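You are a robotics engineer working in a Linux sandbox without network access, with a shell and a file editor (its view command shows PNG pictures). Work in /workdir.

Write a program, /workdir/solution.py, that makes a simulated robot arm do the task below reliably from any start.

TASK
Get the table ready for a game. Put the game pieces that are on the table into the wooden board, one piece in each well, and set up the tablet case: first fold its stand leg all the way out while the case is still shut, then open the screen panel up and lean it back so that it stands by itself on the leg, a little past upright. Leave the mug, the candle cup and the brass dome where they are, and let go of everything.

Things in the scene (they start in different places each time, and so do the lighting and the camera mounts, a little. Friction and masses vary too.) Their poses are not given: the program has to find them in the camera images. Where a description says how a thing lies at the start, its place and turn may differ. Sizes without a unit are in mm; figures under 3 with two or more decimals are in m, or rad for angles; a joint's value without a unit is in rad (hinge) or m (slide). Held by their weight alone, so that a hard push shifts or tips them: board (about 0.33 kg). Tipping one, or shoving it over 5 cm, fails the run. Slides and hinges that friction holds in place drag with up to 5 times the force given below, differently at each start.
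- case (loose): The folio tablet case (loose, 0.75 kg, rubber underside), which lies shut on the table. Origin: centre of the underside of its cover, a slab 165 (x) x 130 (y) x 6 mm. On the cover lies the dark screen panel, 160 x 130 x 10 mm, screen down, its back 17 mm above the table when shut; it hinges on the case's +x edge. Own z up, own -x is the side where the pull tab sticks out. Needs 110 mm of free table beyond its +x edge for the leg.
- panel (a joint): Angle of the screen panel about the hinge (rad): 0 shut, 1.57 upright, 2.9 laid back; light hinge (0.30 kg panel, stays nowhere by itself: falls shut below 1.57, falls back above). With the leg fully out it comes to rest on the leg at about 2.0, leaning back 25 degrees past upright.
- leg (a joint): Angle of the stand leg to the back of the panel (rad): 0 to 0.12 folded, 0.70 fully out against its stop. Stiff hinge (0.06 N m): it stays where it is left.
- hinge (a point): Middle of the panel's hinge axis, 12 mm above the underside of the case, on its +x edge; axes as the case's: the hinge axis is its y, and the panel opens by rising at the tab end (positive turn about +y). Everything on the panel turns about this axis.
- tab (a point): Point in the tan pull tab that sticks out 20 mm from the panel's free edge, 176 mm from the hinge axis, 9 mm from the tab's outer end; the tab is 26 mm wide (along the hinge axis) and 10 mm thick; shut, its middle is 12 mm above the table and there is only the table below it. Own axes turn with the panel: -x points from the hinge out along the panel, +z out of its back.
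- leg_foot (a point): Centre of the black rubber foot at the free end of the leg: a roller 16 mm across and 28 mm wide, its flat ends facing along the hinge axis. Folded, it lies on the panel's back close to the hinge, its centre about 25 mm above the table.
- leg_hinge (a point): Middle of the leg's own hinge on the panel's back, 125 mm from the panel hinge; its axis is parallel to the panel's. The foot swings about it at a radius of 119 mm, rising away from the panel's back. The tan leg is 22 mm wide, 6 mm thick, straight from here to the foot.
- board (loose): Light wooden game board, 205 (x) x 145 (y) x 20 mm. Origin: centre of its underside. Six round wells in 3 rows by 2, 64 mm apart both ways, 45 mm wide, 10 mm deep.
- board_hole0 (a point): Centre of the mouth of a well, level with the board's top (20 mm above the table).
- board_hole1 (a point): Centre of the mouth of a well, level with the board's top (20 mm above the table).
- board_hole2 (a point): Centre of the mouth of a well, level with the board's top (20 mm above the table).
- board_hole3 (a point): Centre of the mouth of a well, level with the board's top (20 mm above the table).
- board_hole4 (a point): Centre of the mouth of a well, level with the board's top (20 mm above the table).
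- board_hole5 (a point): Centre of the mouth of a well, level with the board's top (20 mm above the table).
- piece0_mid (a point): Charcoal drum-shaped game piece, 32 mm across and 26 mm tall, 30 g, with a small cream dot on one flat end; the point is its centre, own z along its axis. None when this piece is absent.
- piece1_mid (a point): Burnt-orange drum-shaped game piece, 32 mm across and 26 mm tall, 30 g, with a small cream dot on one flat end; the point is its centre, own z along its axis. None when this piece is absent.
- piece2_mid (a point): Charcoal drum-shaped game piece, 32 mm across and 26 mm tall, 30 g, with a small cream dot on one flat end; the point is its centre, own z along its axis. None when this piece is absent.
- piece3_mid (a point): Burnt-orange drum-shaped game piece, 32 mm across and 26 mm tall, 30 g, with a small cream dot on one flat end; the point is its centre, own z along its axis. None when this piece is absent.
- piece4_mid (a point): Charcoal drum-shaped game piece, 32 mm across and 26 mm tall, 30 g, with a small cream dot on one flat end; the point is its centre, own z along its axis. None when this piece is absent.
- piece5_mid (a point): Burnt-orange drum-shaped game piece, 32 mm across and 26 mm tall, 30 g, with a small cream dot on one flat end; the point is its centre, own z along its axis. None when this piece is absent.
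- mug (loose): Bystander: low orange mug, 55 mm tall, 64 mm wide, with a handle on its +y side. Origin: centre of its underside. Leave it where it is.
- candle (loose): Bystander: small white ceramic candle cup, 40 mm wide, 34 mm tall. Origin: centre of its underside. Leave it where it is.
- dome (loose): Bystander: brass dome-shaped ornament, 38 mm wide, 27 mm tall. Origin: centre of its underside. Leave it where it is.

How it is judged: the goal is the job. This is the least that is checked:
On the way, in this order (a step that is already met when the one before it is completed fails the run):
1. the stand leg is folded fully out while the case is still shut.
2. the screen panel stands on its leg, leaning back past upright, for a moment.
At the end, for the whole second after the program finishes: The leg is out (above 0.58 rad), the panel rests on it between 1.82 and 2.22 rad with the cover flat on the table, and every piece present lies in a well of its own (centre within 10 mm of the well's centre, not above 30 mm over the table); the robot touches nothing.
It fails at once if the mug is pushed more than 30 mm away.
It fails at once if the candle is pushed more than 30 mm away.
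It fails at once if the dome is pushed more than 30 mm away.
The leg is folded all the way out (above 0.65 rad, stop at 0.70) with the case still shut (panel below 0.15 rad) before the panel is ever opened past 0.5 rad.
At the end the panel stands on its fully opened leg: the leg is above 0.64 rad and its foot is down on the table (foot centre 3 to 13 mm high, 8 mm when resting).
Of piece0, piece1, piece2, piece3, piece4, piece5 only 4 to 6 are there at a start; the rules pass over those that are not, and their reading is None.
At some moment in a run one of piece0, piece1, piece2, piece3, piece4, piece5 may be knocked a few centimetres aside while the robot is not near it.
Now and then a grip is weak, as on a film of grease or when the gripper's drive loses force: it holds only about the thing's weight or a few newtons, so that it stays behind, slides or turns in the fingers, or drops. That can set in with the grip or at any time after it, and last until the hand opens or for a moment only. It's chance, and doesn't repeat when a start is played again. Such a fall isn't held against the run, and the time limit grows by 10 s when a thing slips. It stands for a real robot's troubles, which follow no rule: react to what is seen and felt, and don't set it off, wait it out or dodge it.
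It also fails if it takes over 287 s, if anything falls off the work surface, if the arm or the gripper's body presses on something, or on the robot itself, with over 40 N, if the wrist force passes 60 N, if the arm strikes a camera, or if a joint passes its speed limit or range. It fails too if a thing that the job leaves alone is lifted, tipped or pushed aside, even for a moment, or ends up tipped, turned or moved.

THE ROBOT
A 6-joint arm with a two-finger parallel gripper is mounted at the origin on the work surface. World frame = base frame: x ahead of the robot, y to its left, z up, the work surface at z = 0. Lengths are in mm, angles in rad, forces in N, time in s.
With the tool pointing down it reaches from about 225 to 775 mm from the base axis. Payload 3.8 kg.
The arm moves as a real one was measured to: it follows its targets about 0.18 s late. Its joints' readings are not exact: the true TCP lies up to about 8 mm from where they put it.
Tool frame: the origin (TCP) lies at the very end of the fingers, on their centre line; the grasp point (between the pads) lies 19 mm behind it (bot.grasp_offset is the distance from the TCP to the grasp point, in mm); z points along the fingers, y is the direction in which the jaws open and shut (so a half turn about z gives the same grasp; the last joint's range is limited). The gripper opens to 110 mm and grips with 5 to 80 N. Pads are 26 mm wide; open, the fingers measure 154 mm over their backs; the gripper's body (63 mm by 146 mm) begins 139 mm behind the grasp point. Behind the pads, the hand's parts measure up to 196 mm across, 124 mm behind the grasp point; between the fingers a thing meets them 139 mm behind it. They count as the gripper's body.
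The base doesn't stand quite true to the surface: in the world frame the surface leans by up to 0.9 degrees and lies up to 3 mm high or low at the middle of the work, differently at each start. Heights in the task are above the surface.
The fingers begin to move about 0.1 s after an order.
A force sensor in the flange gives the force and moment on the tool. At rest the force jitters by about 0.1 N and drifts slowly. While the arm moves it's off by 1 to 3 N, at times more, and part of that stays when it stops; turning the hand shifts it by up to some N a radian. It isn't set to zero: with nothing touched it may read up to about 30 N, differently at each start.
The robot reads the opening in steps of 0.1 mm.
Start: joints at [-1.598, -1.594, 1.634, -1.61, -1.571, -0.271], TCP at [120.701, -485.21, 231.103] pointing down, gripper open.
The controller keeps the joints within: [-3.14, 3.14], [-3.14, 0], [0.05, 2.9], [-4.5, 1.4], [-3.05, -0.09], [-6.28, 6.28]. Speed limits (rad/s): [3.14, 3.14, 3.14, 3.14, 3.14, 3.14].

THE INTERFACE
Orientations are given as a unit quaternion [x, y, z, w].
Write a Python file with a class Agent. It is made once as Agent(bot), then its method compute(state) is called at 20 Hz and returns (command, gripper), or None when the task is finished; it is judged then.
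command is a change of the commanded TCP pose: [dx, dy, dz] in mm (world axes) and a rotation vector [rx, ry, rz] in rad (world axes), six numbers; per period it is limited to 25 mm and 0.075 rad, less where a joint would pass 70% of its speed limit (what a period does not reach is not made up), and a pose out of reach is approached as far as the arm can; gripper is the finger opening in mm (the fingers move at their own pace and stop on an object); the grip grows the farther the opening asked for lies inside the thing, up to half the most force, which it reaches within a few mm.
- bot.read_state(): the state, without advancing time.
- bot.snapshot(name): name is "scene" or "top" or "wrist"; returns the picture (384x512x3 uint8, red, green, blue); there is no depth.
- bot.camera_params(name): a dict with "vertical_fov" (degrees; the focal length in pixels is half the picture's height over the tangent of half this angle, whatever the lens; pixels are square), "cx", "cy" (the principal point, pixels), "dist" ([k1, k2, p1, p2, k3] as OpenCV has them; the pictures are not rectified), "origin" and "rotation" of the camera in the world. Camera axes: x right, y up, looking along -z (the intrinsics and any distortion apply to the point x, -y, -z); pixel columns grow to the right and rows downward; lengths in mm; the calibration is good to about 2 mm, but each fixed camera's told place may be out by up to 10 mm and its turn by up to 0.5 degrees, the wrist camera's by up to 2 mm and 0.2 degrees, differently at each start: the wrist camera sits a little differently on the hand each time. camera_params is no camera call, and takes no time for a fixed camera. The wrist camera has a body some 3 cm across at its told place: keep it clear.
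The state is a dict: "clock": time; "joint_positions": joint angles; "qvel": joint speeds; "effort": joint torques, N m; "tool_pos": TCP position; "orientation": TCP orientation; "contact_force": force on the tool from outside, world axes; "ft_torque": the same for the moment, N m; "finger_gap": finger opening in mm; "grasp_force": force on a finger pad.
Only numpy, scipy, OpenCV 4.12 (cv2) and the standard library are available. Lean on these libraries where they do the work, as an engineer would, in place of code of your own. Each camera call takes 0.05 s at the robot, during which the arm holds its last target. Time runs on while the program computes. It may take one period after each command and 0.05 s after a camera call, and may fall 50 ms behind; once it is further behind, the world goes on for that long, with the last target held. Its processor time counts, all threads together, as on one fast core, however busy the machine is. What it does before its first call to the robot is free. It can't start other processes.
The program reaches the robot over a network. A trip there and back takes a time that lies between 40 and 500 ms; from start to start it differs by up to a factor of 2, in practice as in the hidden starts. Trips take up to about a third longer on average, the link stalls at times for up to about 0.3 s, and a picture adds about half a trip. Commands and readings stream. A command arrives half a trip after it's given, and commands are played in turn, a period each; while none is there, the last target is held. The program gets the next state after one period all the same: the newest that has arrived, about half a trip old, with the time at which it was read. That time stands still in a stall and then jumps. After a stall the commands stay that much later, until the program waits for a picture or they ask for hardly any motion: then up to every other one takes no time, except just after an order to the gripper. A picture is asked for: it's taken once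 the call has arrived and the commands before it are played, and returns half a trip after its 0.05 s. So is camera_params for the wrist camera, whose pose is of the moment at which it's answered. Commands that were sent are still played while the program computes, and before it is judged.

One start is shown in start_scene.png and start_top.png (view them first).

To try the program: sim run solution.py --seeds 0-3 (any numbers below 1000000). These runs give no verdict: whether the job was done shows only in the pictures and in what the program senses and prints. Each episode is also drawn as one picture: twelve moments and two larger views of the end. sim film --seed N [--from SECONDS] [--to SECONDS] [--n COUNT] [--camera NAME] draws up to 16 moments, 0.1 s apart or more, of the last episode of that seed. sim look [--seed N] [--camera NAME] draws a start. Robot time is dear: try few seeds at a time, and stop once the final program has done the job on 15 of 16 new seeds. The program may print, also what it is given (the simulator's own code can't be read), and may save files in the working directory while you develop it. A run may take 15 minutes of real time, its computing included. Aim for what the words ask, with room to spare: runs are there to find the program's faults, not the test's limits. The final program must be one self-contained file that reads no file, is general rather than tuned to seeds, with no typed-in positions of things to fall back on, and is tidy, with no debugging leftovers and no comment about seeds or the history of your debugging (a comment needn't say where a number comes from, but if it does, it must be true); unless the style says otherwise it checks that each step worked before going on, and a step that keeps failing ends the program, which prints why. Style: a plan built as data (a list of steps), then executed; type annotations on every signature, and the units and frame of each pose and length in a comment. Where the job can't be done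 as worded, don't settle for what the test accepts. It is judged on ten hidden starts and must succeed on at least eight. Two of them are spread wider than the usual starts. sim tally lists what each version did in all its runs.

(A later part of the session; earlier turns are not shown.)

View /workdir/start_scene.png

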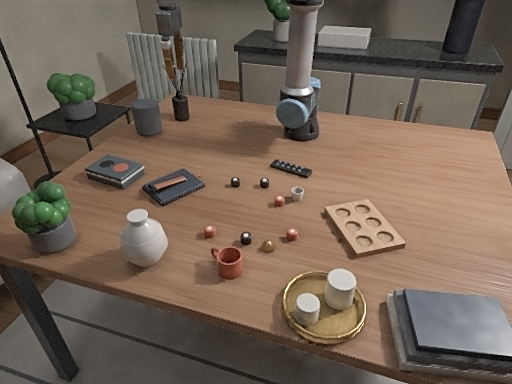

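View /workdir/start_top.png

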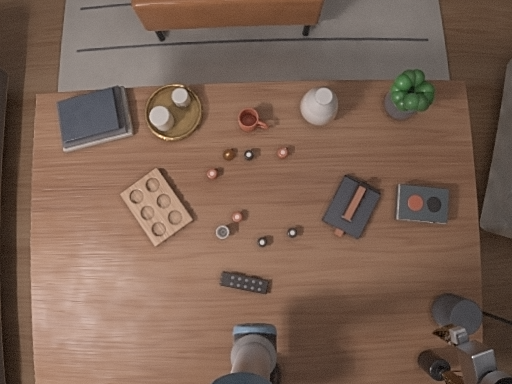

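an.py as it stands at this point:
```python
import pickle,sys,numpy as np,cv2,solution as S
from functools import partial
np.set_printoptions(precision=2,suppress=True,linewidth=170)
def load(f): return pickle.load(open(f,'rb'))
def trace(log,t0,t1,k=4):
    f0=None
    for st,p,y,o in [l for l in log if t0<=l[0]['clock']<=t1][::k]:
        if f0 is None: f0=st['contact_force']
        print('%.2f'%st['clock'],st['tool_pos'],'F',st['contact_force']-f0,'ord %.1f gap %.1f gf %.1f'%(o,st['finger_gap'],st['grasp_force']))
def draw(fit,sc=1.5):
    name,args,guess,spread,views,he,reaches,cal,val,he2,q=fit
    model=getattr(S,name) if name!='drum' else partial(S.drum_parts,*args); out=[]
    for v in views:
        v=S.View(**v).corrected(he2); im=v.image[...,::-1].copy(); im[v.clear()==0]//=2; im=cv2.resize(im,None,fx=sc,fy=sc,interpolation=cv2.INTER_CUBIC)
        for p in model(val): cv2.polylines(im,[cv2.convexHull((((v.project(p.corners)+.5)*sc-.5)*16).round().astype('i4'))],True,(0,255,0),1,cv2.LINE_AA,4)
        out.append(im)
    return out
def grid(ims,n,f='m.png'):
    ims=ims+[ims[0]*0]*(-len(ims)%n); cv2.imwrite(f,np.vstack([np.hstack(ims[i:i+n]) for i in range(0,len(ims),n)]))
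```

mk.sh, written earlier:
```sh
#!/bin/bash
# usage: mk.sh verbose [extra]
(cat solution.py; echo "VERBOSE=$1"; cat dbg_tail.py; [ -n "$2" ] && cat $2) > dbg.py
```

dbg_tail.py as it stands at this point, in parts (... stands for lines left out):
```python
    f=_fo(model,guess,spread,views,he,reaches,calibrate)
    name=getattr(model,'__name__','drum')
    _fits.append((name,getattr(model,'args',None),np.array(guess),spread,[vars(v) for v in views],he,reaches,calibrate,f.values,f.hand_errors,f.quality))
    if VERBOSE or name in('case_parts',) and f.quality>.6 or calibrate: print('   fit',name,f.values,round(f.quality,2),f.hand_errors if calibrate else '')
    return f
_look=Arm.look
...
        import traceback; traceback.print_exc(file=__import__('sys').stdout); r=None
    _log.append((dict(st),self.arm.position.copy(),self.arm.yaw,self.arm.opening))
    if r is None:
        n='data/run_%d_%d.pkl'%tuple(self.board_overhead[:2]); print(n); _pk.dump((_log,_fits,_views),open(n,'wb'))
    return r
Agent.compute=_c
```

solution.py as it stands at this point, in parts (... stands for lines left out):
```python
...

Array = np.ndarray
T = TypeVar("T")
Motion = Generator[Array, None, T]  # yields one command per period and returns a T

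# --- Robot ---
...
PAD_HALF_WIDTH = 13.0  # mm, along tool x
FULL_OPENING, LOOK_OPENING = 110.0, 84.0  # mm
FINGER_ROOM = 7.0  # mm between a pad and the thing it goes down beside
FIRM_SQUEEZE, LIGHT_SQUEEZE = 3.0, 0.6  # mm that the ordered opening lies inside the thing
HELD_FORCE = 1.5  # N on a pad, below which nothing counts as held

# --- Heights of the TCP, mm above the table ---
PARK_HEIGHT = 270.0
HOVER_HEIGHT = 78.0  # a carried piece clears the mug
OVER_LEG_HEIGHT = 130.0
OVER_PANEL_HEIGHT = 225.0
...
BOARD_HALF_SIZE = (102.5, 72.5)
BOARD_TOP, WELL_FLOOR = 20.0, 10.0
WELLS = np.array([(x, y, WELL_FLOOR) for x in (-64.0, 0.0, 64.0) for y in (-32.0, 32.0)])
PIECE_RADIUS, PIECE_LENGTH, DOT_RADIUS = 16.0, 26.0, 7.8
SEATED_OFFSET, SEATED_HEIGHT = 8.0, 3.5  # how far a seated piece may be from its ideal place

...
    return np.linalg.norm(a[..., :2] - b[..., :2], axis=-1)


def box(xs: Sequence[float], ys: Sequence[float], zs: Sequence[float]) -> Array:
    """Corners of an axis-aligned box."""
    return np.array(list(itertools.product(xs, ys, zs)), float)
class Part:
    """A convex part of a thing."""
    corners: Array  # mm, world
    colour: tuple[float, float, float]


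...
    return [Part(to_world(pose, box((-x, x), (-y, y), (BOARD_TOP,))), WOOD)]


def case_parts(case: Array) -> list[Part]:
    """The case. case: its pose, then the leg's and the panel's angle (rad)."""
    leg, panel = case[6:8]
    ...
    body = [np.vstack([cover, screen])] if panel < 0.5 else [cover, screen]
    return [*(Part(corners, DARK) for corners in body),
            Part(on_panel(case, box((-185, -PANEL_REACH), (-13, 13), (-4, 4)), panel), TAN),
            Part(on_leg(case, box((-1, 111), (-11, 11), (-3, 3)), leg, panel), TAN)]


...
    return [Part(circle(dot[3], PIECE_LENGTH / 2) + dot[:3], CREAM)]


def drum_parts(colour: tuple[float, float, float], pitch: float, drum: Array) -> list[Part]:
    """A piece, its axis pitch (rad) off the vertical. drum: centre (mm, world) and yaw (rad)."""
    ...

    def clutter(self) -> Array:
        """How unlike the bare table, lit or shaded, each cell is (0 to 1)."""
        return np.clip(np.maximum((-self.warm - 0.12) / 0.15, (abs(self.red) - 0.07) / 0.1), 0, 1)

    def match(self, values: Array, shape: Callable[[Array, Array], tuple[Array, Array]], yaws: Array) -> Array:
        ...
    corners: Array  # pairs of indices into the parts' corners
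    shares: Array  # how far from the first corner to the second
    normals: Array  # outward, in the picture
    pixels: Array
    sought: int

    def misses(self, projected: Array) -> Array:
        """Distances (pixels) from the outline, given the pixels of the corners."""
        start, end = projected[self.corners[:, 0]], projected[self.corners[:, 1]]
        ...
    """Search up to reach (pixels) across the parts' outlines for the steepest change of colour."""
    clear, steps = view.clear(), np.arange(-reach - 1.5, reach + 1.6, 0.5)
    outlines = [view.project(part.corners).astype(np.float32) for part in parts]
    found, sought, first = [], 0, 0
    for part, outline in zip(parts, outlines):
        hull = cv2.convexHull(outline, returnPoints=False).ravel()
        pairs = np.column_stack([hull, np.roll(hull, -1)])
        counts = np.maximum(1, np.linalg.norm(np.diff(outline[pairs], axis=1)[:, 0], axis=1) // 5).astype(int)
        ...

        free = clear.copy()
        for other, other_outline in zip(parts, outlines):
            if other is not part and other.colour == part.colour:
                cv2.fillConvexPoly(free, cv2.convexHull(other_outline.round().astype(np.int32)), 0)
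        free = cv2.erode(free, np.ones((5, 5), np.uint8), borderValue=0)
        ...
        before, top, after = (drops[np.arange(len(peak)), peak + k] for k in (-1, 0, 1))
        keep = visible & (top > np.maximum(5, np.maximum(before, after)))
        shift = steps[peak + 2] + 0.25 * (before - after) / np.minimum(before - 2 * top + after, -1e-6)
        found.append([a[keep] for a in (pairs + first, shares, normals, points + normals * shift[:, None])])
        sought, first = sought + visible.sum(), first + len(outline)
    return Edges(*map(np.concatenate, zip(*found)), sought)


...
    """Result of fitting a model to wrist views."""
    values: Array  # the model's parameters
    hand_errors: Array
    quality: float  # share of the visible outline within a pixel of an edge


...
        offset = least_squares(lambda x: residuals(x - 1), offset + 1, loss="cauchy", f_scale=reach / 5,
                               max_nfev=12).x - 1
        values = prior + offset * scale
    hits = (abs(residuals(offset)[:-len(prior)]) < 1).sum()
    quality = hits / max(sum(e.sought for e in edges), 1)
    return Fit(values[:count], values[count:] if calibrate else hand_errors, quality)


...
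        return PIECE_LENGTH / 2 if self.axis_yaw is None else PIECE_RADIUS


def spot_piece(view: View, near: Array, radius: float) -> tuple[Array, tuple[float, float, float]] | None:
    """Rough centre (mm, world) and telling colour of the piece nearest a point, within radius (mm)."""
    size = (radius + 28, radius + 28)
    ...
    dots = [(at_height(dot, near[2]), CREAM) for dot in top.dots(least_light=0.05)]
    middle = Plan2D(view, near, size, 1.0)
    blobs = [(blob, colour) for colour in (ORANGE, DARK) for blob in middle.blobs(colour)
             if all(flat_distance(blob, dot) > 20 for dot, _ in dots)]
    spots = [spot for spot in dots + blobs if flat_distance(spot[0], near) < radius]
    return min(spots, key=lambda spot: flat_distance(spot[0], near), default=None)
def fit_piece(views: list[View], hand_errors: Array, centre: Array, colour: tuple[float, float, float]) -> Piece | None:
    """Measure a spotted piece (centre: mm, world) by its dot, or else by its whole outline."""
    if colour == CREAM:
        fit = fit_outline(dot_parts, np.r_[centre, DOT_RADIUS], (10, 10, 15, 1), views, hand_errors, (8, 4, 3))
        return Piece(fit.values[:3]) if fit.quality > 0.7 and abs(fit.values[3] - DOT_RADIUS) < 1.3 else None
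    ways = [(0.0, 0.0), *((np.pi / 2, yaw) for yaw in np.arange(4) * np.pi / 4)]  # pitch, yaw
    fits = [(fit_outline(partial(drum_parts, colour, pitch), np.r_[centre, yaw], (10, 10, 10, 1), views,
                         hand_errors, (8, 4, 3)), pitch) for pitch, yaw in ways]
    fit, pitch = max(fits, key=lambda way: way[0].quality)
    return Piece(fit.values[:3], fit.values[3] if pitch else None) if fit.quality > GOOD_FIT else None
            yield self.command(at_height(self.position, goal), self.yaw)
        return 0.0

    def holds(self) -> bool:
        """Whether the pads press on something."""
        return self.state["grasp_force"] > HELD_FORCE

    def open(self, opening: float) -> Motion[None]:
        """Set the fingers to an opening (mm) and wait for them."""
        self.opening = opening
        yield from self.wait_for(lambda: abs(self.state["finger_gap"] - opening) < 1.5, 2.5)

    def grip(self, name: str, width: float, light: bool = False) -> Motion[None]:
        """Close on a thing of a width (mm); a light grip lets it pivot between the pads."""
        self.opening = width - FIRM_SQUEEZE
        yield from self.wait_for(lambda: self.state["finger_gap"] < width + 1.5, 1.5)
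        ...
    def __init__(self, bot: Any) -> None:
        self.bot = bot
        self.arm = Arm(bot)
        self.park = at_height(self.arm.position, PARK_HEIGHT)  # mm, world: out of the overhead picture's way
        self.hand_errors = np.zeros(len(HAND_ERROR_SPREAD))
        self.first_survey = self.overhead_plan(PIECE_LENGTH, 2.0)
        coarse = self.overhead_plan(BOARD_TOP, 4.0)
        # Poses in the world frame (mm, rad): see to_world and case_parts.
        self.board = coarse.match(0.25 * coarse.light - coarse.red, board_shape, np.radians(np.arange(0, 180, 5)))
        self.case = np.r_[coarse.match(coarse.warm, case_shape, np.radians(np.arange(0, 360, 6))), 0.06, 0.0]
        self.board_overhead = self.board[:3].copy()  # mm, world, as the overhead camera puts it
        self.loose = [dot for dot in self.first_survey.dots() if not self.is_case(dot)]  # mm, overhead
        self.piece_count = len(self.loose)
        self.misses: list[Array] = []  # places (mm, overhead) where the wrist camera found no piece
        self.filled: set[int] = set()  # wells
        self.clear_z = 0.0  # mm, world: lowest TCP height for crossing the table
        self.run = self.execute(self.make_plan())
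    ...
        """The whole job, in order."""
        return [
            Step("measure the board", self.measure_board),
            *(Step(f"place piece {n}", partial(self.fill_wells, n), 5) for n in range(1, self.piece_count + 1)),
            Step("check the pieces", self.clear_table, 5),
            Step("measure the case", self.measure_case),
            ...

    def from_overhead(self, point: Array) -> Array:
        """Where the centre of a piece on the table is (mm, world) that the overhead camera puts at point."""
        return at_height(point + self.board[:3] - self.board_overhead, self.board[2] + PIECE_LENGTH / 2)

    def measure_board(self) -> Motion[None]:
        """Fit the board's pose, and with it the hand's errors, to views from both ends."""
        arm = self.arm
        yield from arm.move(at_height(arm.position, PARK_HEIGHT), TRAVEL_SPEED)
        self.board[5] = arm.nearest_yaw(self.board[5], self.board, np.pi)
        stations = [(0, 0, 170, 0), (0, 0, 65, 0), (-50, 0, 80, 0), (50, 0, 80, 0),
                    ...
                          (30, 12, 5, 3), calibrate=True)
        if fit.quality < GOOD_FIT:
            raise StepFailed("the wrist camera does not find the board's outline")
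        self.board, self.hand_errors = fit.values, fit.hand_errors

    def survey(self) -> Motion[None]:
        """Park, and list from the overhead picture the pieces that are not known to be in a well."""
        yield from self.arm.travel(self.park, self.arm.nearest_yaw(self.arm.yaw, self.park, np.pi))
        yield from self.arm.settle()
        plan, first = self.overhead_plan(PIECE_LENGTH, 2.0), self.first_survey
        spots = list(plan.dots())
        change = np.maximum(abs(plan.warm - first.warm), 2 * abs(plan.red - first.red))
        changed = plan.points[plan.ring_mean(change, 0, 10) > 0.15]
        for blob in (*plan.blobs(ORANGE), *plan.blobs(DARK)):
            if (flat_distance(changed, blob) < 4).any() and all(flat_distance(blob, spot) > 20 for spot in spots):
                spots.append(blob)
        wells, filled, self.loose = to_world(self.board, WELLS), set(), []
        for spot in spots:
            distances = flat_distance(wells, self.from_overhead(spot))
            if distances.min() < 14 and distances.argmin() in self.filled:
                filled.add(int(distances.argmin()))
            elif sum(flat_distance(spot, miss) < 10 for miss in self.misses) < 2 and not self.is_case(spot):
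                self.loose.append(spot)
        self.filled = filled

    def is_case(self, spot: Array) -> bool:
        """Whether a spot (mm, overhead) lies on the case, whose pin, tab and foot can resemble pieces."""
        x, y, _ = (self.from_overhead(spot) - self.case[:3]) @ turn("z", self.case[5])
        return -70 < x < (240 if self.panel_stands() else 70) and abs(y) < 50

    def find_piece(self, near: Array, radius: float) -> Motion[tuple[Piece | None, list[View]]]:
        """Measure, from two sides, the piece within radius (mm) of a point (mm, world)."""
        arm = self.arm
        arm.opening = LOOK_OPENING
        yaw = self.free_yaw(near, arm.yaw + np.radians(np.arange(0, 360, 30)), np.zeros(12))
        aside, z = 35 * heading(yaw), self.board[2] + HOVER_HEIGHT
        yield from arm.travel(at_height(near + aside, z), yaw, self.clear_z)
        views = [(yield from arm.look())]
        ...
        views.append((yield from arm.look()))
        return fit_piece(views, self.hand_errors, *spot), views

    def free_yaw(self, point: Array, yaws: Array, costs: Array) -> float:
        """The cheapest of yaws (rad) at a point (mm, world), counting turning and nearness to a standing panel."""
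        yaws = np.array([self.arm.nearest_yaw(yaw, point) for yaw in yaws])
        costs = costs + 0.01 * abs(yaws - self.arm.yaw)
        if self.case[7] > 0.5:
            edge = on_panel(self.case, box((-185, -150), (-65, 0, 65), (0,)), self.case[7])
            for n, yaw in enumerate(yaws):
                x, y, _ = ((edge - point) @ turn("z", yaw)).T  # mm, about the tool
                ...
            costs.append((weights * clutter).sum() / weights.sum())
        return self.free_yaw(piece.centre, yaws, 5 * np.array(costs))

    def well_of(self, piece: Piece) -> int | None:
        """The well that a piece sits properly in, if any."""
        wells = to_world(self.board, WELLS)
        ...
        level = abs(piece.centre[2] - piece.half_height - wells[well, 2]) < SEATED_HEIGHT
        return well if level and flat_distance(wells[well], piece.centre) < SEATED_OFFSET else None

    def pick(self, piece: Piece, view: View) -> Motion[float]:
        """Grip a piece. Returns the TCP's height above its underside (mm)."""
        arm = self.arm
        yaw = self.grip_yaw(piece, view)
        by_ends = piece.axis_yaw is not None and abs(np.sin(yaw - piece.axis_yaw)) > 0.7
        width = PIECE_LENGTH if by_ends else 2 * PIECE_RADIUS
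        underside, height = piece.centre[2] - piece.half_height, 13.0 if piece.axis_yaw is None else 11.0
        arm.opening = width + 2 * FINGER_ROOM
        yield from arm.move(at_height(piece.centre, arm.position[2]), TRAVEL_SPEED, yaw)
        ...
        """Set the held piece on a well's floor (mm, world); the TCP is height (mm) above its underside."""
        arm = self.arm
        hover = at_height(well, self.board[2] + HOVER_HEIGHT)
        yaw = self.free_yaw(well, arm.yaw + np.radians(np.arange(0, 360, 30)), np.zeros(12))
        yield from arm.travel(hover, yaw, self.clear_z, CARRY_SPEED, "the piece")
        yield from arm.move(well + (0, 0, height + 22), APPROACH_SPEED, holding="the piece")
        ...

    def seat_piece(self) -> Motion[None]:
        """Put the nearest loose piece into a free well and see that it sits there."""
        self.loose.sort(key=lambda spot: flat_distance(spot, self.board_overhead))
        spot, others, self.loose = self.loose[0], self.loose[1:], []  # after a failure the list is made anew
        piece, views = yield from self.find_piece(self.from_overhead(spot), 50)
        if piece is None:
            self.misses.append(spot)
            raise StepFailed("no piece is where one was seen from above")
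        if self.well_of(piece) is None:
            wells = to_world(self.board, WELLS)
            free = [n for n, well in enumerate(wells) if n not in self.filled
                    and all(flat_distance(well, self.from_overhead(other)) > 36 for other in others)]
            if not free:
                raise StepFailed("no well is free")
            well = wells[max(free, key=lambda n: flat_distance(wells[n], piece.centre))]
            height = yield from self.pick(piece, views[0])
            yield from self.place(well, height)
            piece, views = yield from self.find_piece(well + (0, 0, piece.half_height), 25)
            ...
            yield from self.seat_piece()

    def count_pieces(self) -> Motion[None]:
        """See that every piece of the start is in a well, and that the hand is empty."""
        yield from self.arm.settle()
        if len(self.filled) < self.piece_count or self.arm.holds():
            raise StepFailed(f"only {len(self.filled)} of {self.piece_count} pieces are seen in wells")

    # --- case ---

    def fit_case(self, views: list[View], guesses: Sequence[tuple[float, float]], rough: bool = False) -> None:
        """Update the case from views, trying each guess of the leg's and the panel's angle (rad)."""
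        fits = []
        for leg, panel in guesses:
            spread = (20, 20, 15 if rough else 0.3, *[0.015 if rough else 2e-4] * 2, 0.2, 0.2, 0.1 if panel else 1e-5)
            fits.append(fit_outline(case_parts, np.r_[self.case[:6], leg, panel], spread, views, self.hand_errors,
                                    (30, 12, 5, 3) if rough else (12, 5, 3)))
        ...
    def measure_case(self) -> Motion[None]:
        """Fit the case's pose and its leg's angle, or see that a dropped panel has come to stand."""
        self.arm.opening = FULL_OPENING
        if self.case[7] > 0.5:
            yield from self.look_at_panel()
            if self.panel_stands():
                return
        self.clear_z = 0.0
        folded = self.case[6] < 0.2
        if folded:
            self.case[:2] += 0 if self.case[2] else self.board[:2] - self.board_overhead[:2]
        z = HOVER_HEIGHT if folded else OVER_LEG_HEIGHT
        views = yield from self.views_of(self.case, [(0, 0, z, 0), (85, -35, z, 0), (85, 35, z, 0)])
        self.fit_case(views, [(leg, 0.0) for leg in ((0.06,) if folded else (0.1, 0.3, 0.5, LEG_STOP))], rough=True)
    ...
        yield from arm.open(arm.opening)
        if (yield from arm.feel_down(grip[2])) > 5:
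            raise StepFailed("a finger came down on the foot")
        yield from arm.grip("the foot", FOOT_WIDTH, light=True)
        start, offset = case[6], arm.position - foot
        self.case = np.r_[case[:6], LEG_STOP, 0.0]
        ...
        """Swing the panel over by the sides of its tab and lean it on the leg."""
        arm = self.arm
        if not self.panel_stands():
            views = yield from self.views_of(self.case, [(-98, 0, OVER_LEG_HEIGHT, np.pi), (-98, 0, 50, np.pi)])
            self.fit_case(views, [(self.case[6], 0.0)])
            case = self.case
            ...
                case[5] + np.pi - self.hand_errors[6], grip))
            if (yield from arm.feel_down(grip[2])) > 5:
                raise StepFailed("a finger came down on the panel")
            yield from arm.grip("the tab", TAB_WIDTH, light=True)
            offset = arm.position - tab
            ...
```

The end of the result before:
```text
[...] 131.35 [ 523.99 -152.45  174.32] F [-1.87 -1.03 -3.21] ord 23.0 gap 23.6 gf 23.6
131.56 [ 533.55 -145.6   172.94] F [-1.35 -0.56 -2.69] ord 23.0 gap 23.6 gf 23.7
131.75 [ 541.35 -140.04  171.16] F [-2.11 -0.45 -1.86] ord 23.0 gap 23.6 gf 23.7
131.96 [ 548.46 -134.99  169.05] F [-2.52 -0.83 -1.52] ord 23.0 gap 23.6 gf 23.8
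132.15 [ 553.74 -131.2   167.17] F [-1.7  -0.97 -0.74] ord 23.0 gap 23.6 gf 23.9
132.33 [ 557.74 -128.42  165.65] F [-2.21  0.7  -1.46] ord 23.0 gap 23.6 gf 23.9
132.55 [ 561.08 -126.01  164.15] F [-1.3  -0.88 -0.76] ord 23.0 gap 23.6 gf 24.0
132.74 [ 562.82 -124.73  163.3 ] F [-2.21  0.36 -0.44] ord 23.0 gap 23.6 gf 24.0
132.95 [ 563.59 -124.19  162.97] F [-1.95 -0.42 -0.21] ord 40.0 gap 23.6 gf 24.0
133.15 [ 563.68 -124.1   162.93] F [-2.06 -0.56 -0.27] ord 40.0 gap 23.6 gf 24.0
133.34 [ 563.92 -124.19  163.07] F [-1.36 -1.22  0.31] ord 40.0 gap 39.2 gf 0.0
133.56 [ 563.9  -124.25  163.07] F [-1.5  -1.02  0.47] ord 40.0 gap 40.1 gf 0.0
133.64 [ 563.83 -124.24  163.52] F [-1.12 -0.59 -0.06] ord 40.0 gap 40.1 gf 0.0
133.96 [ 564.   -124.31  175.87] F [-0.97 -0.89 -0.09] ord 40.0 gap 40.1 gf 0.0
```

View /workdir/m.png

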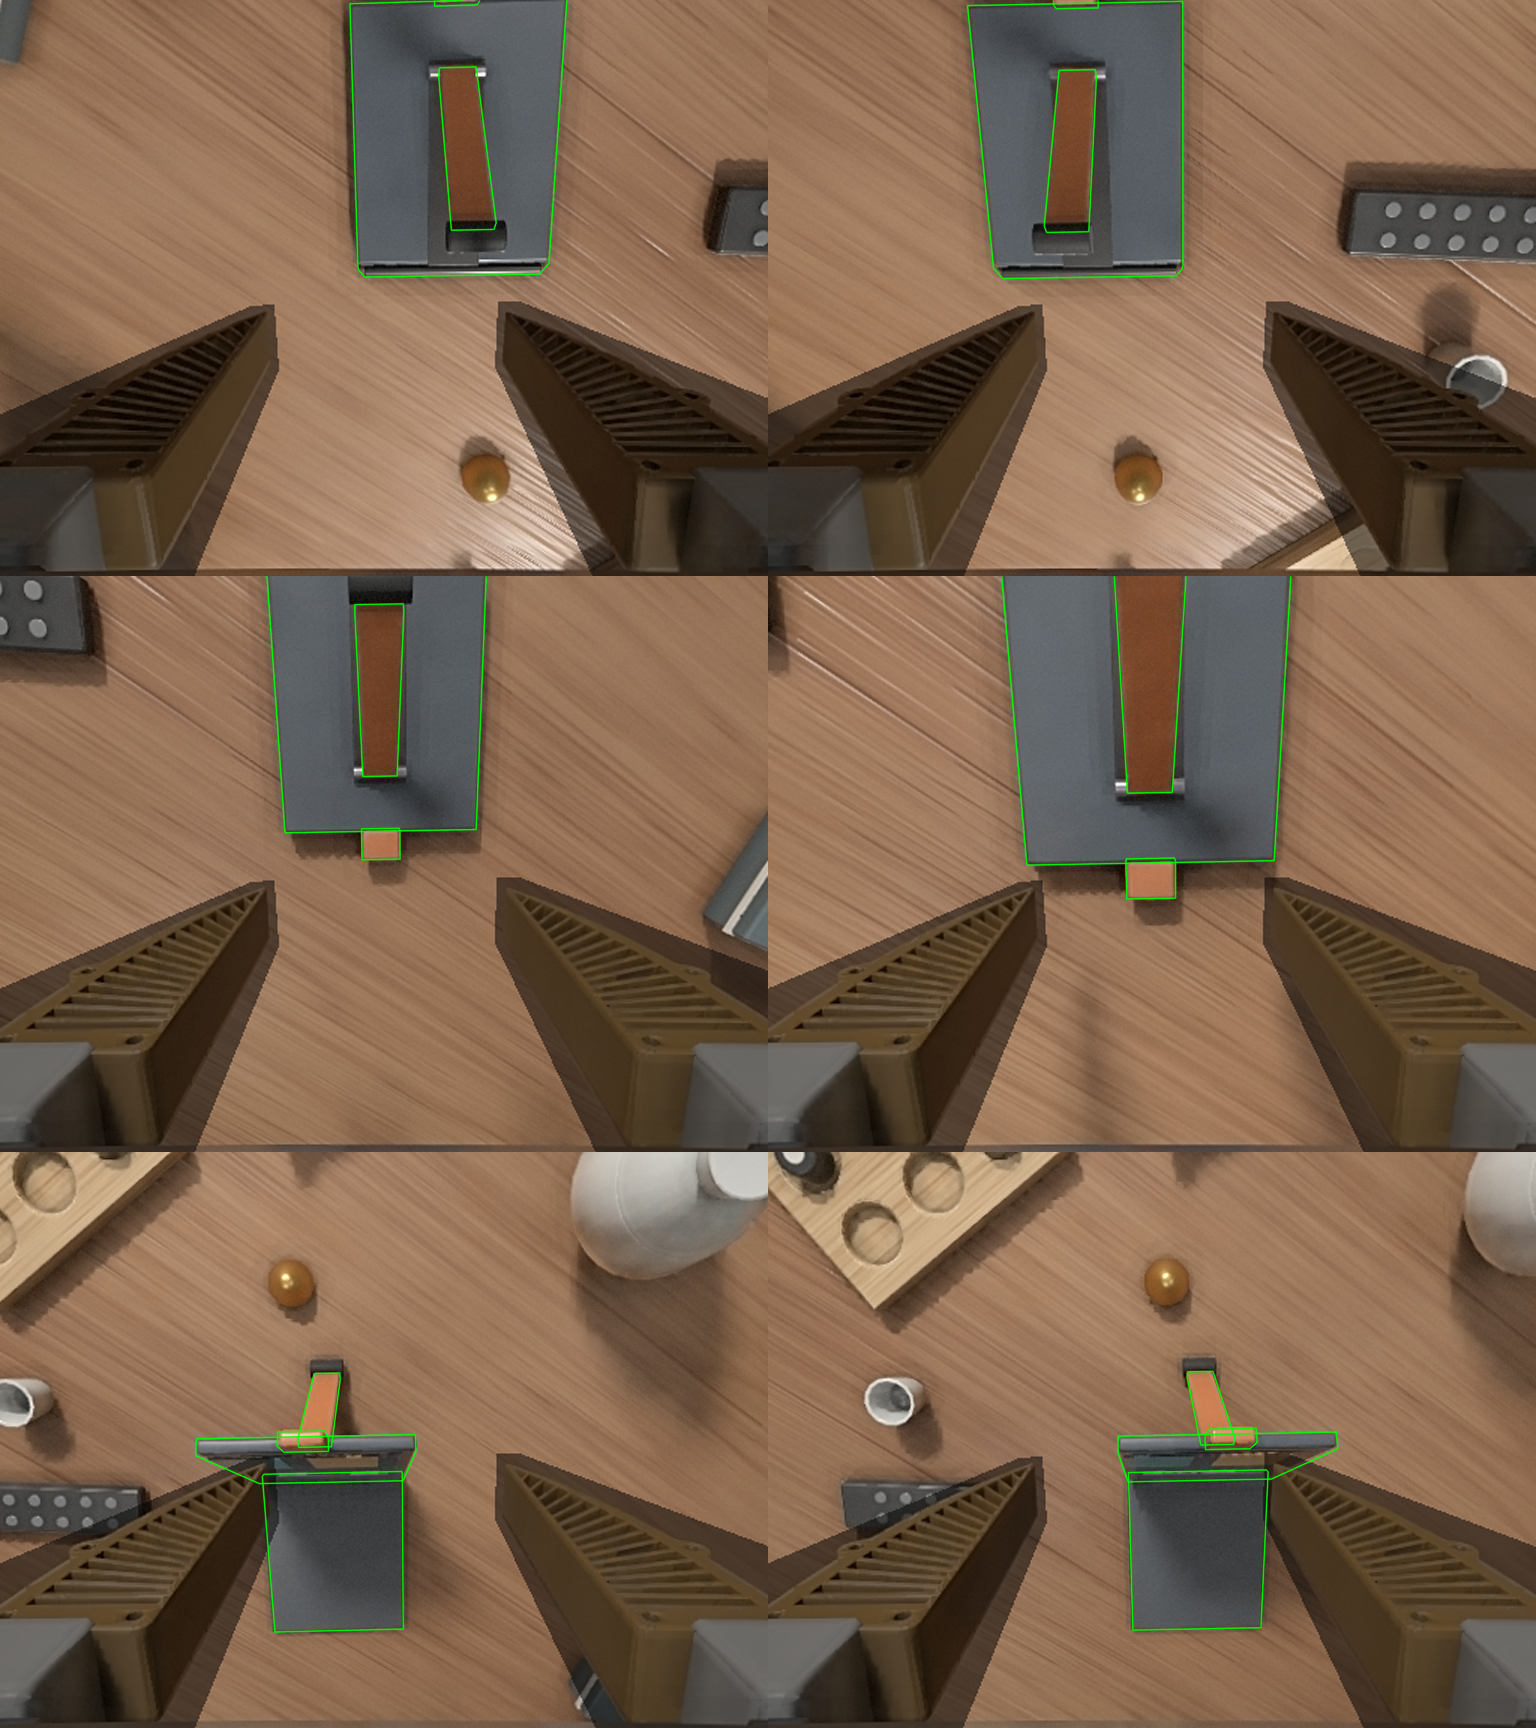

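```bash
cd /workdir; python3 - <<'E'
s=open('solution.py').read()
def rep(a,b):
    global s
    assert s.count(a)==1,(s.count(a),a); s=s.replace(a,b)
def between(a,b,new):
    global s
    i=s.index(a); j=s.index(b,i); s=s[:i]+new+s[j:]
rep('''FIRM_SQUEEZE, LIGHT_SQUEEZE = 3.0, 0.6  # mm that the ordered opening lies inside the thing
HELD_FORCE = 1.5  # N on a pad, below which nothing counts as held
''','''SQUEEZE = 3.0  # mm that the ordered opening lies inside a thing
GRIP_STIFFNESS = 8.0  # N on a pad per mm of squeeze
PIVOT_GRIP, LEAST_GRIP = 11.0, 4.0  # N on a pad
PARK = np.array([250.0, -380.0, 270.0])  # TCP, mm, world: the arm hides none of the work from above
''')
rep("PARK_HEIGHT = 270.0\n","")
rep("16.0, 26.0, 7.8","16.0, 26.0, 7.1")
rep("abs(fit.values[3] - DOT_RADIUS) < 1.3","abs(fit.values[3] - DOT_RADIUS) < 0.9")
rep("(10, 10, 15, 1), views, hand_errors, (8, 4, 3))","(10, 10, 20, 1), views, hand_errors, (12, 6, 3))")
rep("hand_errors, (8, 4, 3)), pitch)","hand_errors, (10, 5, 3)), pitch)")
rep('''Motion = Generator''','''Colour = tuple[float, float, float]  # weights on red, green and blue
Motion = Generator''')
s=s.replace("colour: tuple[float, float, float]","colour: Colour").replace("tuple[Array, tuple[float, float, float]]","tuple[Array, Colour]")
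rep('''    colour: Colour

''','''    colour: Colour | None  # None for a part that only hides the others

''')
rep('''            Part(on_leg(case, box((-1, 111), (-11, 11), (-3, 3)), leg, panel), TAN)]''','''            Part(on_leg(case, box((-1, 119), (-11, 11), (-3, 3)), leg, panel), TAN),
            Part(on_leg(case, FOOT + box((-9, 9), (-14, 14), (-9, 9)), leg, panel), None)]''')
rep('''    pixels: Array
    sought: int
''','''    pixels: Array
    weights: Array  # greater on small parts, so that these count in the quality of a fit
    sought: float  # weight of all points looked for
''')
rep('''    found, sought, first = [], 0, 0
    for part, outline in zip(parts, outlines):
''','''    found, sought = [], 0.0
    for part, outline, first in zip(parts, outlines, np.cumsum([0, *map(len, outlines)])):
        if part.colour is None:
            continue
''')
rep("other.colour == part.colour:","other.colour in (part.colour, None):")
rep('''        found.append([a[keep] for a in (pairs + first, shares, normals, points + normals * shift[:, None])])
        sought, first = sought + visible.sum(), first + len(outline)
''','''        weights = visible / np.sqrt(visible.sum() + 1)
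        found.append([a[keep] for a in (pairs + first, shares, normals, points + normals * shift[:, None], weights)])
        sought += weights.sum()
''')
rep('''    hits = (abs(residuals(offset)[:-len(prior)]) < 1).sum()
    quality = hits / max(sum(e.sought for e in edges), 1)
''','''    hits = abs(residuals(offset)[:-len(prior)]) < 1.2
    quality = hits @ np.concatenate([e.weights for e in edges]) / max(sum(e.sought for e in edges), 1)
''')
rep("share of the visible outline within a pixel of an edge","share of the visible outline that lies on an edge")
rep("(-self.warm - 0.12) / 0.15","(-self.warm - 0.25) / 0.15")
between('''    def holds(self)''','''    def open(''','''    def holds(self) -> bool:
        """Whether something presses on the pads or keeps them apart."""
        return self.state["grasp_force"] > 1.5 or self.state["finger_gap"] > self.opening + 0.7

''')
between('''    def grip(self''','''    def look(''','''    def grip(self, name: str, width: float, force: float | None = None) -> Motion[None]:
        """Close firmly on a thing of a width (mm), then ease off to a force (N) if one is given."""
        self.opening = width - SQUEEZE
        yield from self.wait_for(lambda: self.state["finger_gap"] < width + 1.5, 1.5)
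        yield from self.wait(0.4)
        if force is not None and self.state["grasp_force"] > force:
            self.opening += (self.state["grasp_force"] - force) / GRIP_STIFFNESS
            yield from self.wait(0.7)
        if self.state["grasp_force"] < LEAST_GRIP:
            raise StepFailed(f"the fingers have no grip on {name}")

''')
s=s.replace("light=True","PIVOT_GRIP").replace("FIRM_SQUEEZE","SQUEEZE")
rep('''        self.park = at_height(self.arm.position, PARK_HEIGHT)  # mm, world: out of the overhead picture's way
''','')
rep('''        self.board_overhead = self.board[:3].copy()  # mm, world, as the overhead camera puts it
        self.loose = [dot for dot in self.first_survey.dots() if not self.is_case(dot)]  # mm, overhead
        self.piece_count = len(self.loose)
        self.misses: list[Array] = []  # places (mm, overhead) where the wrist camera found no piece
''','''        self.overhead_error = np.zeros(3)  # mm, world: wrist camera's position of a thing less the overhead's
        # Pieces, in mm in the world frame, where the overhead camera puts them.
        self.first_seen = [dot for dot in self.first_survey.dots() if not self.is_case(dot)]
        self.loose = list(self.first_seen)
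        self.misses: list[Array] = []  # places where the wrist camera then found no piece
''')
rep('''partial(self.fill_wells, n), 5) for n in range(1, self.piece_count + 1)),''','''partial(self.fill_wells, n), 6) for n in range(1, len(self.first_seen) + 1)),''')
rep("at_height(point + self.board[:3] - self.board_overhead,","at_height(point + self.overhead_error,")
rep("yield from arm.move(at_height(arm.position, PARK_HEIGHT), TRAVEL_SPEED)","yield from arm.travel(PARK)")
rep('''        self.board, self.hand_errors = fit.values, fit.hand_errors
''','''        self.overhead_error = fit.values[:3] - self.board[:3]
        self.board, self.hand_errors = fit.values, fit.hand_errors
        table_normal = turn("xyz", self.board[3:6])[:, 2] @ turn("z", self.case[5])  # case frame
        self.case[:5] = np.r_[self.case[:3] + self.overhead_error, -table_normal[1], table_normal[0]]
''')
between('''    def survey(self''','''    def is_case(''','''    def survey(self) -> Motion[None]:
        """Park, and see from above which wells are still filled and which pieces are loose."""
        yield from self.arm.travel(PARK)
        yield from self.arm.settle()
        plan, first = self.overhead_plan(PIECE_LENGTH, 2.0), self.first_survey
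        change = np.maximum(abs(plan.warm - first.warm), 2 * abs(plan.red - first.red))
        changed = plan.points[plan.ring_mean(change, 0, 10) > 0.15]
        spots = list(plan.dots())
        for blob in (*plan.blobs(ORANGE), *plan.blobs(DARK)):  # pieces that have fallen over
            if (count_near(changed, blob, 4) or count_near(self.first_seen, blob, 15)) and not count_near(spots, blob, 20):
                spots.append(blob)
        wells = to_world(self.board, WELLS) - self.overhead_error
        self.loose = [spot for spot in spots if not count_near(wells[sorted(self.filled)], spot, 14)
                      and not self.is_case(spot) and count_near(self.misses, spot, 10) < 3]
        self.filled = {n for n in self.filled
                       if count_near(changed, wells[n], 8) and not count_near(self.loose, wells[n], 28)}

''')
rep('''def box(xs''','''def count_near(points: Sequence[Array] | Array, point: Array, radius: float) -> int:
    """How many of the points lie within a horizontal radius of a point (all in mm)."""
    return int((flat_distance(np.reshape(points, (-1, 3)), point) < radius).sum())


def box(xs''')
rep("if all(flat_distance(blob, dot) > 20 for dot, _ in dots)]","if not count_near([dot for dot, _ in dots], blob, 20)]")
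rep('''    def find_piece(self, near: Array, radius: float) -> Motion[tuple[Piece | None, list[View]]]:
        """Measure, from two sides, the piece within radius (mm) of a point (mm, world)."""''','''    def find_piece(self, near: Array, radius: float, turning: float = 0.0) -> Motion[tuple[Piece | None, list[View]]]:
        """Measure the piece within radius (mm) of a point (mm, world), after turning the hand (rad)."""''')
rep('''        yaw = self.free_yaw(near, arm.yaw + np.radians(np.arange(0, 360, 30)), np.zeros(12))
''','''        yaw = self.free_yaw(near, arm.yaw + turning)
''')
rep("self.free_yaw(well, arm.yaw + np.radians(np.arange(0, 360, 30)), np.zeros(12))","self.free_yaw(well, arm.yaw)")
between('''    def free_yaw(''','''    def well_of(''','''    def panel_cost(self, point: Array, yaw: float) -> float:
        """How deep (cm) a standing panel is in the room the hand needs over a point (mm, world) at a yaw (rad)."""
        if not self.panel_stands():
            return 0.0
        edge = on_panel(self.case, box((-185, -150), (-65, 0, 65), (0,)), self.case[7])
        x, y, _ = ((edge - point) @ turn("z", yaw)).T  # mm, about the tool
        return max(np.min([x + 145, 80 - x, 110 - abs(y)], axis=0).max(), 0) / 10

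    def free_yaw(self, point: Array, wish: float) -> float:
        """The yaw nearest a wish (rad) that keeps the hand off a standing panel over a point (mm, world)."""
        turning = min(np.radians(np.arange(-180, 180, 30)), key=lambda a: self.panel_cost(point, wish + a) + abs(a) / 100)
        return self.arm.nearest_yaw(wish + turning, point)

    def grip_yaw(self, piece: Piece, views: list[View]) -> float:
        """The tool yaw (rad) that puts the fingers farthest from whatever stands beside a piece."""
        plans = [Plan2D(view.corrected(self.hand_errors), piece.centre + (0, 0, 5), (60, 60), 1.0) for view in views]
        around = plans[0].points - piece.centre  # mm, world axes
        clutter = np.max([plan.clutter() for plan in plans], axis=0) * (flat_distance(around, np.zeros(2)) > 22)

        def cost(yaw: float) -> float:
            x, y, _ = np.moveaxis(abs(around @ turn("z", yaw)), -1, 0)
            to_finger = np.hypot(np.maximum(x - PAD_HALF_WIDTH, 0), np.maximum(abs(y - 26) - 6, 0))  # mm
            crowding = np.average(clutter, weights=np.exp(-to_finger / 5))
            return 5 * crowding + self.panel_cost(piece.centre, yaw) + abs(yaw - self.arm.yaw) / 100

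        yaws = np.radians(np.arange(0, 360, 10)) if piece.axis_yaw is None else piece.axis_yaw + np.arange(4) * np.pi / 2
        return min((self.arm.nearest_yaw(yaw, piece.centre) for yaw in yaws), key=cost)

''')
rep("def pick(self, piece: Piece, view: View)","def pick(self, piece: Piece, views: list[View])")
rep("self.grip_yaw(piece, view)","self.grip_yaw(piece, views)")
rep("self.pick(piece, views[0])","self.pick(piece, views)")
rep("13.0 if piece.axis_yaw is None else 11.0","13.0")
rep("flat_distance(spot, self.board_overhead))","flat_distance(self.from_overhead(spot), self.board))")
rep("yield from self.find_piece(self.from_overhead(spot), 50)","yield from self.find_piece(self.from_overhead(spot), 50,\n                                                  count_near(self.misses, spot, 10) * np.pi / 2)")
rep('''if n not in self.filled
                    and all(flat_distance(well, self.from_overhead(other)) > 36 for other in others)]''','''
                    if n not in self.filled and not count_near(others, well - self.overhead_error, 36)]''')
rep("enumerate(wells) \n","enumerate(wells)\n")
between('''        yield from self.arm.settle()
        if len(self.filled) < self.piece_count''','''    # --- case ---''','''        yield from self.arm.settle()
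        if len(self.filled) < len(self.first_seen):
            raise StepFailed(f"only {len(self.filled)} of {len(self.first_seen)} pieces are seen in wells")

''')
rep("is in a well, and that the hand is empty.","is in a well.")
rep("spread = (20, 20, 15 if rough else 0.3, *[0.015 if rough else 2e-4] * 2, 0.2, 0.2, 0.1 if panel else 1e-5)","spread = (20, 20, 15 if rough else 0.01, 1e-5, 1e-5, 0.2, 0.2, 0.1 if panel else 1e-5)")
rep('''        if self.case[7] > 0.5:
            yield from self.look_at_panel()''','''        if self.panel_stands():
            yield from self.look_at_panel()''')
rep('''        if folded:
            self.case[:2] += 0 if self.case[2] else self.board[:2] - self.board_overhead[:2]
''','')
rep("(-98, 0, OVER_LEG_HEIGHT, np.pi), (-98, 0, 50, np.pi)]","(-98, 0, OVER_LEG_HEIGHT, np.pi), (-98, 0, 65, np.pi)]")
open('solution.py','w').write(s)
d=open('dbg_tail.py').read().replace("tuple(self.board_overhead[:2])","tuple(self.first_seen[0][:2])").replace("f.quality>.6","f.quality>.3")
open('dbg_tail.py','w').write(d)
E
cat > refit.py <<'E'
from an import *
np.set_printoptions(precision=3)
log,fits,views=load(sys.argv[1])
for name,args,guess,spread,vs,he,reaches,cal,val,he2,q in fits:
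    if name=='case_parts':
        f=S.fit_outline(S.case_parts,guess,spread,[S.View(**v) for v in vs],he,reaches,cal); print(guess[6:],f.values,round(f.quality,2),'was',val[6:],round(q,2))
E
python3 refit.py data/run_604_184.pkl
cat > touch.py <<'E'
_mc=Agent.measure_case
def _m(self):
    yield from _mc(self)
    if getattr(self,'_t',0): return
    self._t=1; arm=self.arm; yield from arm.open(20)
    for p in ((60,40,17),(-65,40,17)):
        w=to_world(self.case,np.array(p,float)); yield from arm.travel(w+(0,0,7),clear_z=60); s=yield from arm.feel_down(w[2]-6); print('   touch',p,'contact above model by',round(s-6,2))
    yield from arm.move(at_height(arm.position,78),120)
Agent.measure_case=_m
E
./mk.sh 0 touch.py; time sim run dbg.py --seeds 12,14,27
```

```text
[0.06 0.  ] [ 450.674 -204.535   -7.576    0.008   -0.015    0.613    0.082   -0.   ] 0.93 was [ 0.077 -0.   ] 0.87
[0.1 0. ] [ 446.747 -206.696   -7.505    0.008   -0.018    0.617    0.692    0.   ] 0.92 was [ 0.705 -0.   ] 0.88
[0.3 0. ] [ 446.748 -206.698   -7.504    0.008   -0.018    0.617    0.691    0.   ] 0.92 was [ 0.696 -0.   ] 0.89
[0.5 0. ] [ 446.75  -206.701   -7.505    0.008   -0.018    0.617    0.691    0.   ] 0.92 was [ 0.695 -0.   ] 0.89
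[0.7 0. ] [ 446.751 -206.702   -7.505    0.008   -0.018    0.617    0.691    0.   ] 0.92 was [ 0.702 -0.   ] 0.88
[0.695 0.   ] [ 446.77  -205.83    -7.516    0.008   -0.018    0.617    0.701    0.   ] 0.93 was [ 0.77 -0.  ] 0.94
[0.7 2. ] [ 445.408 -206.772   -7.72     0.008   -0.018    0.62     0.729    2.031] 0.75 was [0.718 2.031] 0.74
[0.7 0. ] [ 447.275 -204.646  -14.77     0.008   -0.018    0.62     0.7     -0.   ] 0.46 was [ 0.7 -0. ] 0.57
seed 12: stopped at 139.89 s: the force at the wrist passed 60 N (139.89 s, 2.38 s of it while the program computed)
  peaks (forces smoothed over 0.04 s; joint_speed as a share of its limit): {'wrist_N': 61.36, 'joint_speed': 0.4}
  printed:
       fit board_parts [589.251 261.234  -1.891   0.013   0.011   3.017] 0.96 [-0.063 -3.049 -0.     0.003  0.001 -0.003 -0.016]
    [ 16.6 s] measure the board: done
    [ 18.5 s] place piece 1: no piece is where one was seen from above
       seat 4 [0.2 0.1 0. ] None
    [ 42.2 s] place piece 1: done
       seat 2 [-0. -0. -0.] None
    [ 60.0 s] place piece 2: done
       seat 0 [-0.1 -0.   0.2] None
    [ 78.0 s] place piece 3: done
       seat 5 [0.5 0.2 0. ] None
    [ 96.3 s] place piece 4: done
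       seat 1 [ 0.1 -0.2 -0.5] None
    [115.4 s] place piece 5: done
    [122.1 s] check the pieces: no piece is where one was seen from above
    [128.7 s] check the pieces: no piece is where one was seen from above
    [134.1 s] check the pieces: no piece is where one was seen from above
seed 14: ran (186.95 s, 2.15 s of it while the program computed)
  peaks (forces smoothed over 0.04 s; joint_speed as a share of its limit): {'wrist_N': 25.47, 'joint_speed': 0.38}
  printed:
       fit board_parts [562.214 235.809  -4.11    0.005   0.006   2.901] 1.0 [-0.912 -1.879  0.002  0.002  0.003 -0.003 -0.016]
    [ 16.8 s] measure the board: done
       seat 0 [0.2 0.1 0.4] None
    [ 35.5 s] place piece 1: done
       seat 4 [0.1 0.1 0.1] None
    [ 53.7 s] place piece 2: done
       seat 2 [-0.   0.1  0. ] None
    [ 72.8 s] place piece 3: done
       seat 1 [ 0.4  0.1 -0. ] None
    [ 91.2 s] place piece 4: done
       seat 5 [0.1 0.4 0.2] None
    [109.7 s] place piece 5: done
       seat 3 [0.3 0.3 0.1] None
    [128.2 s] place piece 6: done
    [132.1 s] check the pieces: done
       fit case_parts [ 401.01  -332.187   -2.553    0.006    0.005    2.983    0.06    -0.   ] 0.86 
       short 6.4
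       touch (60, 40, 17) contact above model by 0.41
       short 6.4
       touch (-65, 40, 17) contact above model by 0.42
    [146.7 s] measure the case: done
       fit case_parts [ 400.474 -331.809   -2.552    0.006    0.005    2.979    0.697   -0.   ] 0.9 
       fit case_parts [ 400.474 -331.809   -2.552    0.006    0.005    2.979    0.697   -0.   ] 0.9 
       fit case_parts [ 400.474 -331.809   -2.552    0.006    0.005    2.979    0.697   -0.   ] 0.9 
       fit case_parts [ 400.474 -331.81    -2.552    0.006    0.005    2.979    0.697   -0.   ] 0.9 
    [160.1 s] fold the leg out: done
       fit case_parts [ 400.508 -332.408   -2.552    0.006    0.005    2.979    0.676   -0.   ] 0.91 
       fit case_parts [ 401.789 -331.778   -2.552    0.006    0.005    2.977    0.72     2.006] 0.76 
       fit case_parts [ 393.746 -330.556   -2.552    0.006    0.005    2.975    0.7      0.   ] 0.38 
    [183.6 s] stand the panel up: done
    [185.1 s] check the pieces again: done
    [185.1 s] count the pieces: done
    data/run_406_114.pkl
seed 27: ran (157.61 s, 1.8 s of it while the program computed)
  peaks (forces smoothed over 0.04 s; joint_speed as a share of its limit): {'wrist_N': 21.06, 'joint_speed': 0.4}
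  printed:
       fit board_parts [523.844 290.067   1.279  -0.005   0.006   3.292] 1.0 [-0.447 -2.084 -0.003  0.004  0.001 -0.003 -0.018]
    [ 15.8 s] measure the board: done
       seat 0 [ 0.1  0.1 -0.1] None
    [ 32.2 s] place piece 1: done
       seat 4 [ 0.   0.3 -0.4] None
    [ 49.4 s] place piece 2: done
       seat 2 [-0.  -0.1 -0.3] None
    [ 66.1 s] place piece 3: done
       seat 1 [ 0.3  0.1 -0.3] None
    [ 83.3 s] place piece 4: done
       seat 3 [0.  0.1 0.2] None
    [101.2 s] place piece 5: done
    [105.5 s] check the pieces: done
       fit case_parts [ 601.259 -296.511   -4.759    0.      -0.008    0.835    0.051   -0.   ] 0.95 
       short 8.3
       touch (60, 40, 17) contact above model by 2.25
       short 7.6
       touch (-65, 40, 17) contact above model by 1.56
    [117.9 s] measure the case: done
       fit case_parts [ 601.367 -296.168   -4.759    0.      -0.008    0.841    0.711   -0.   ] 0.92 
       fit case_parts [ 601.367 -296.168   -4.759    0.      -0.008    0.841    0.711   -0.   ] 0.92 
       fit case_parts [ 601.367 -296.168   -4.759    0.      -0.008    0.841    0.711   -0.   ] 0.92 
       fit case_parts [ 601.368 -296.168   -4.759    0.      -0.008    0.841    0.711   -0.   ] 0.92 
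    [130.6 s] fold the leg out: done
       fit case_parts [ 601.413 -295.398   -4.76     0.      -0.008    0.84     0.744   -0.   ] 0.92 
       fit case_parts [ 600.357 -298.332   -4.759    0.      -0.008    0.844    0.696    2.006] 0.77 
       fit case_parts [ 605.61  -292.107   -4.76     0.      -0.008    0.842    0.7      0.   ] 0.42 
    [152.9 s] stand the panel up: done
    [155.8 s] check the pieces again: done
    [155.8 s] count the pieces: done
    data/run_456_118.pkl
seed 12 drawn, picture: /workdir/pics/film_6_12.png
seed 14 drawn, picture: /workdir/pics/film_6_14.png
seed 27 drawn, picture: /workdir/pics/film_6_27.png
3 run

real	2m11.817s
user	0m0.041s
sys	0m0.004s
```

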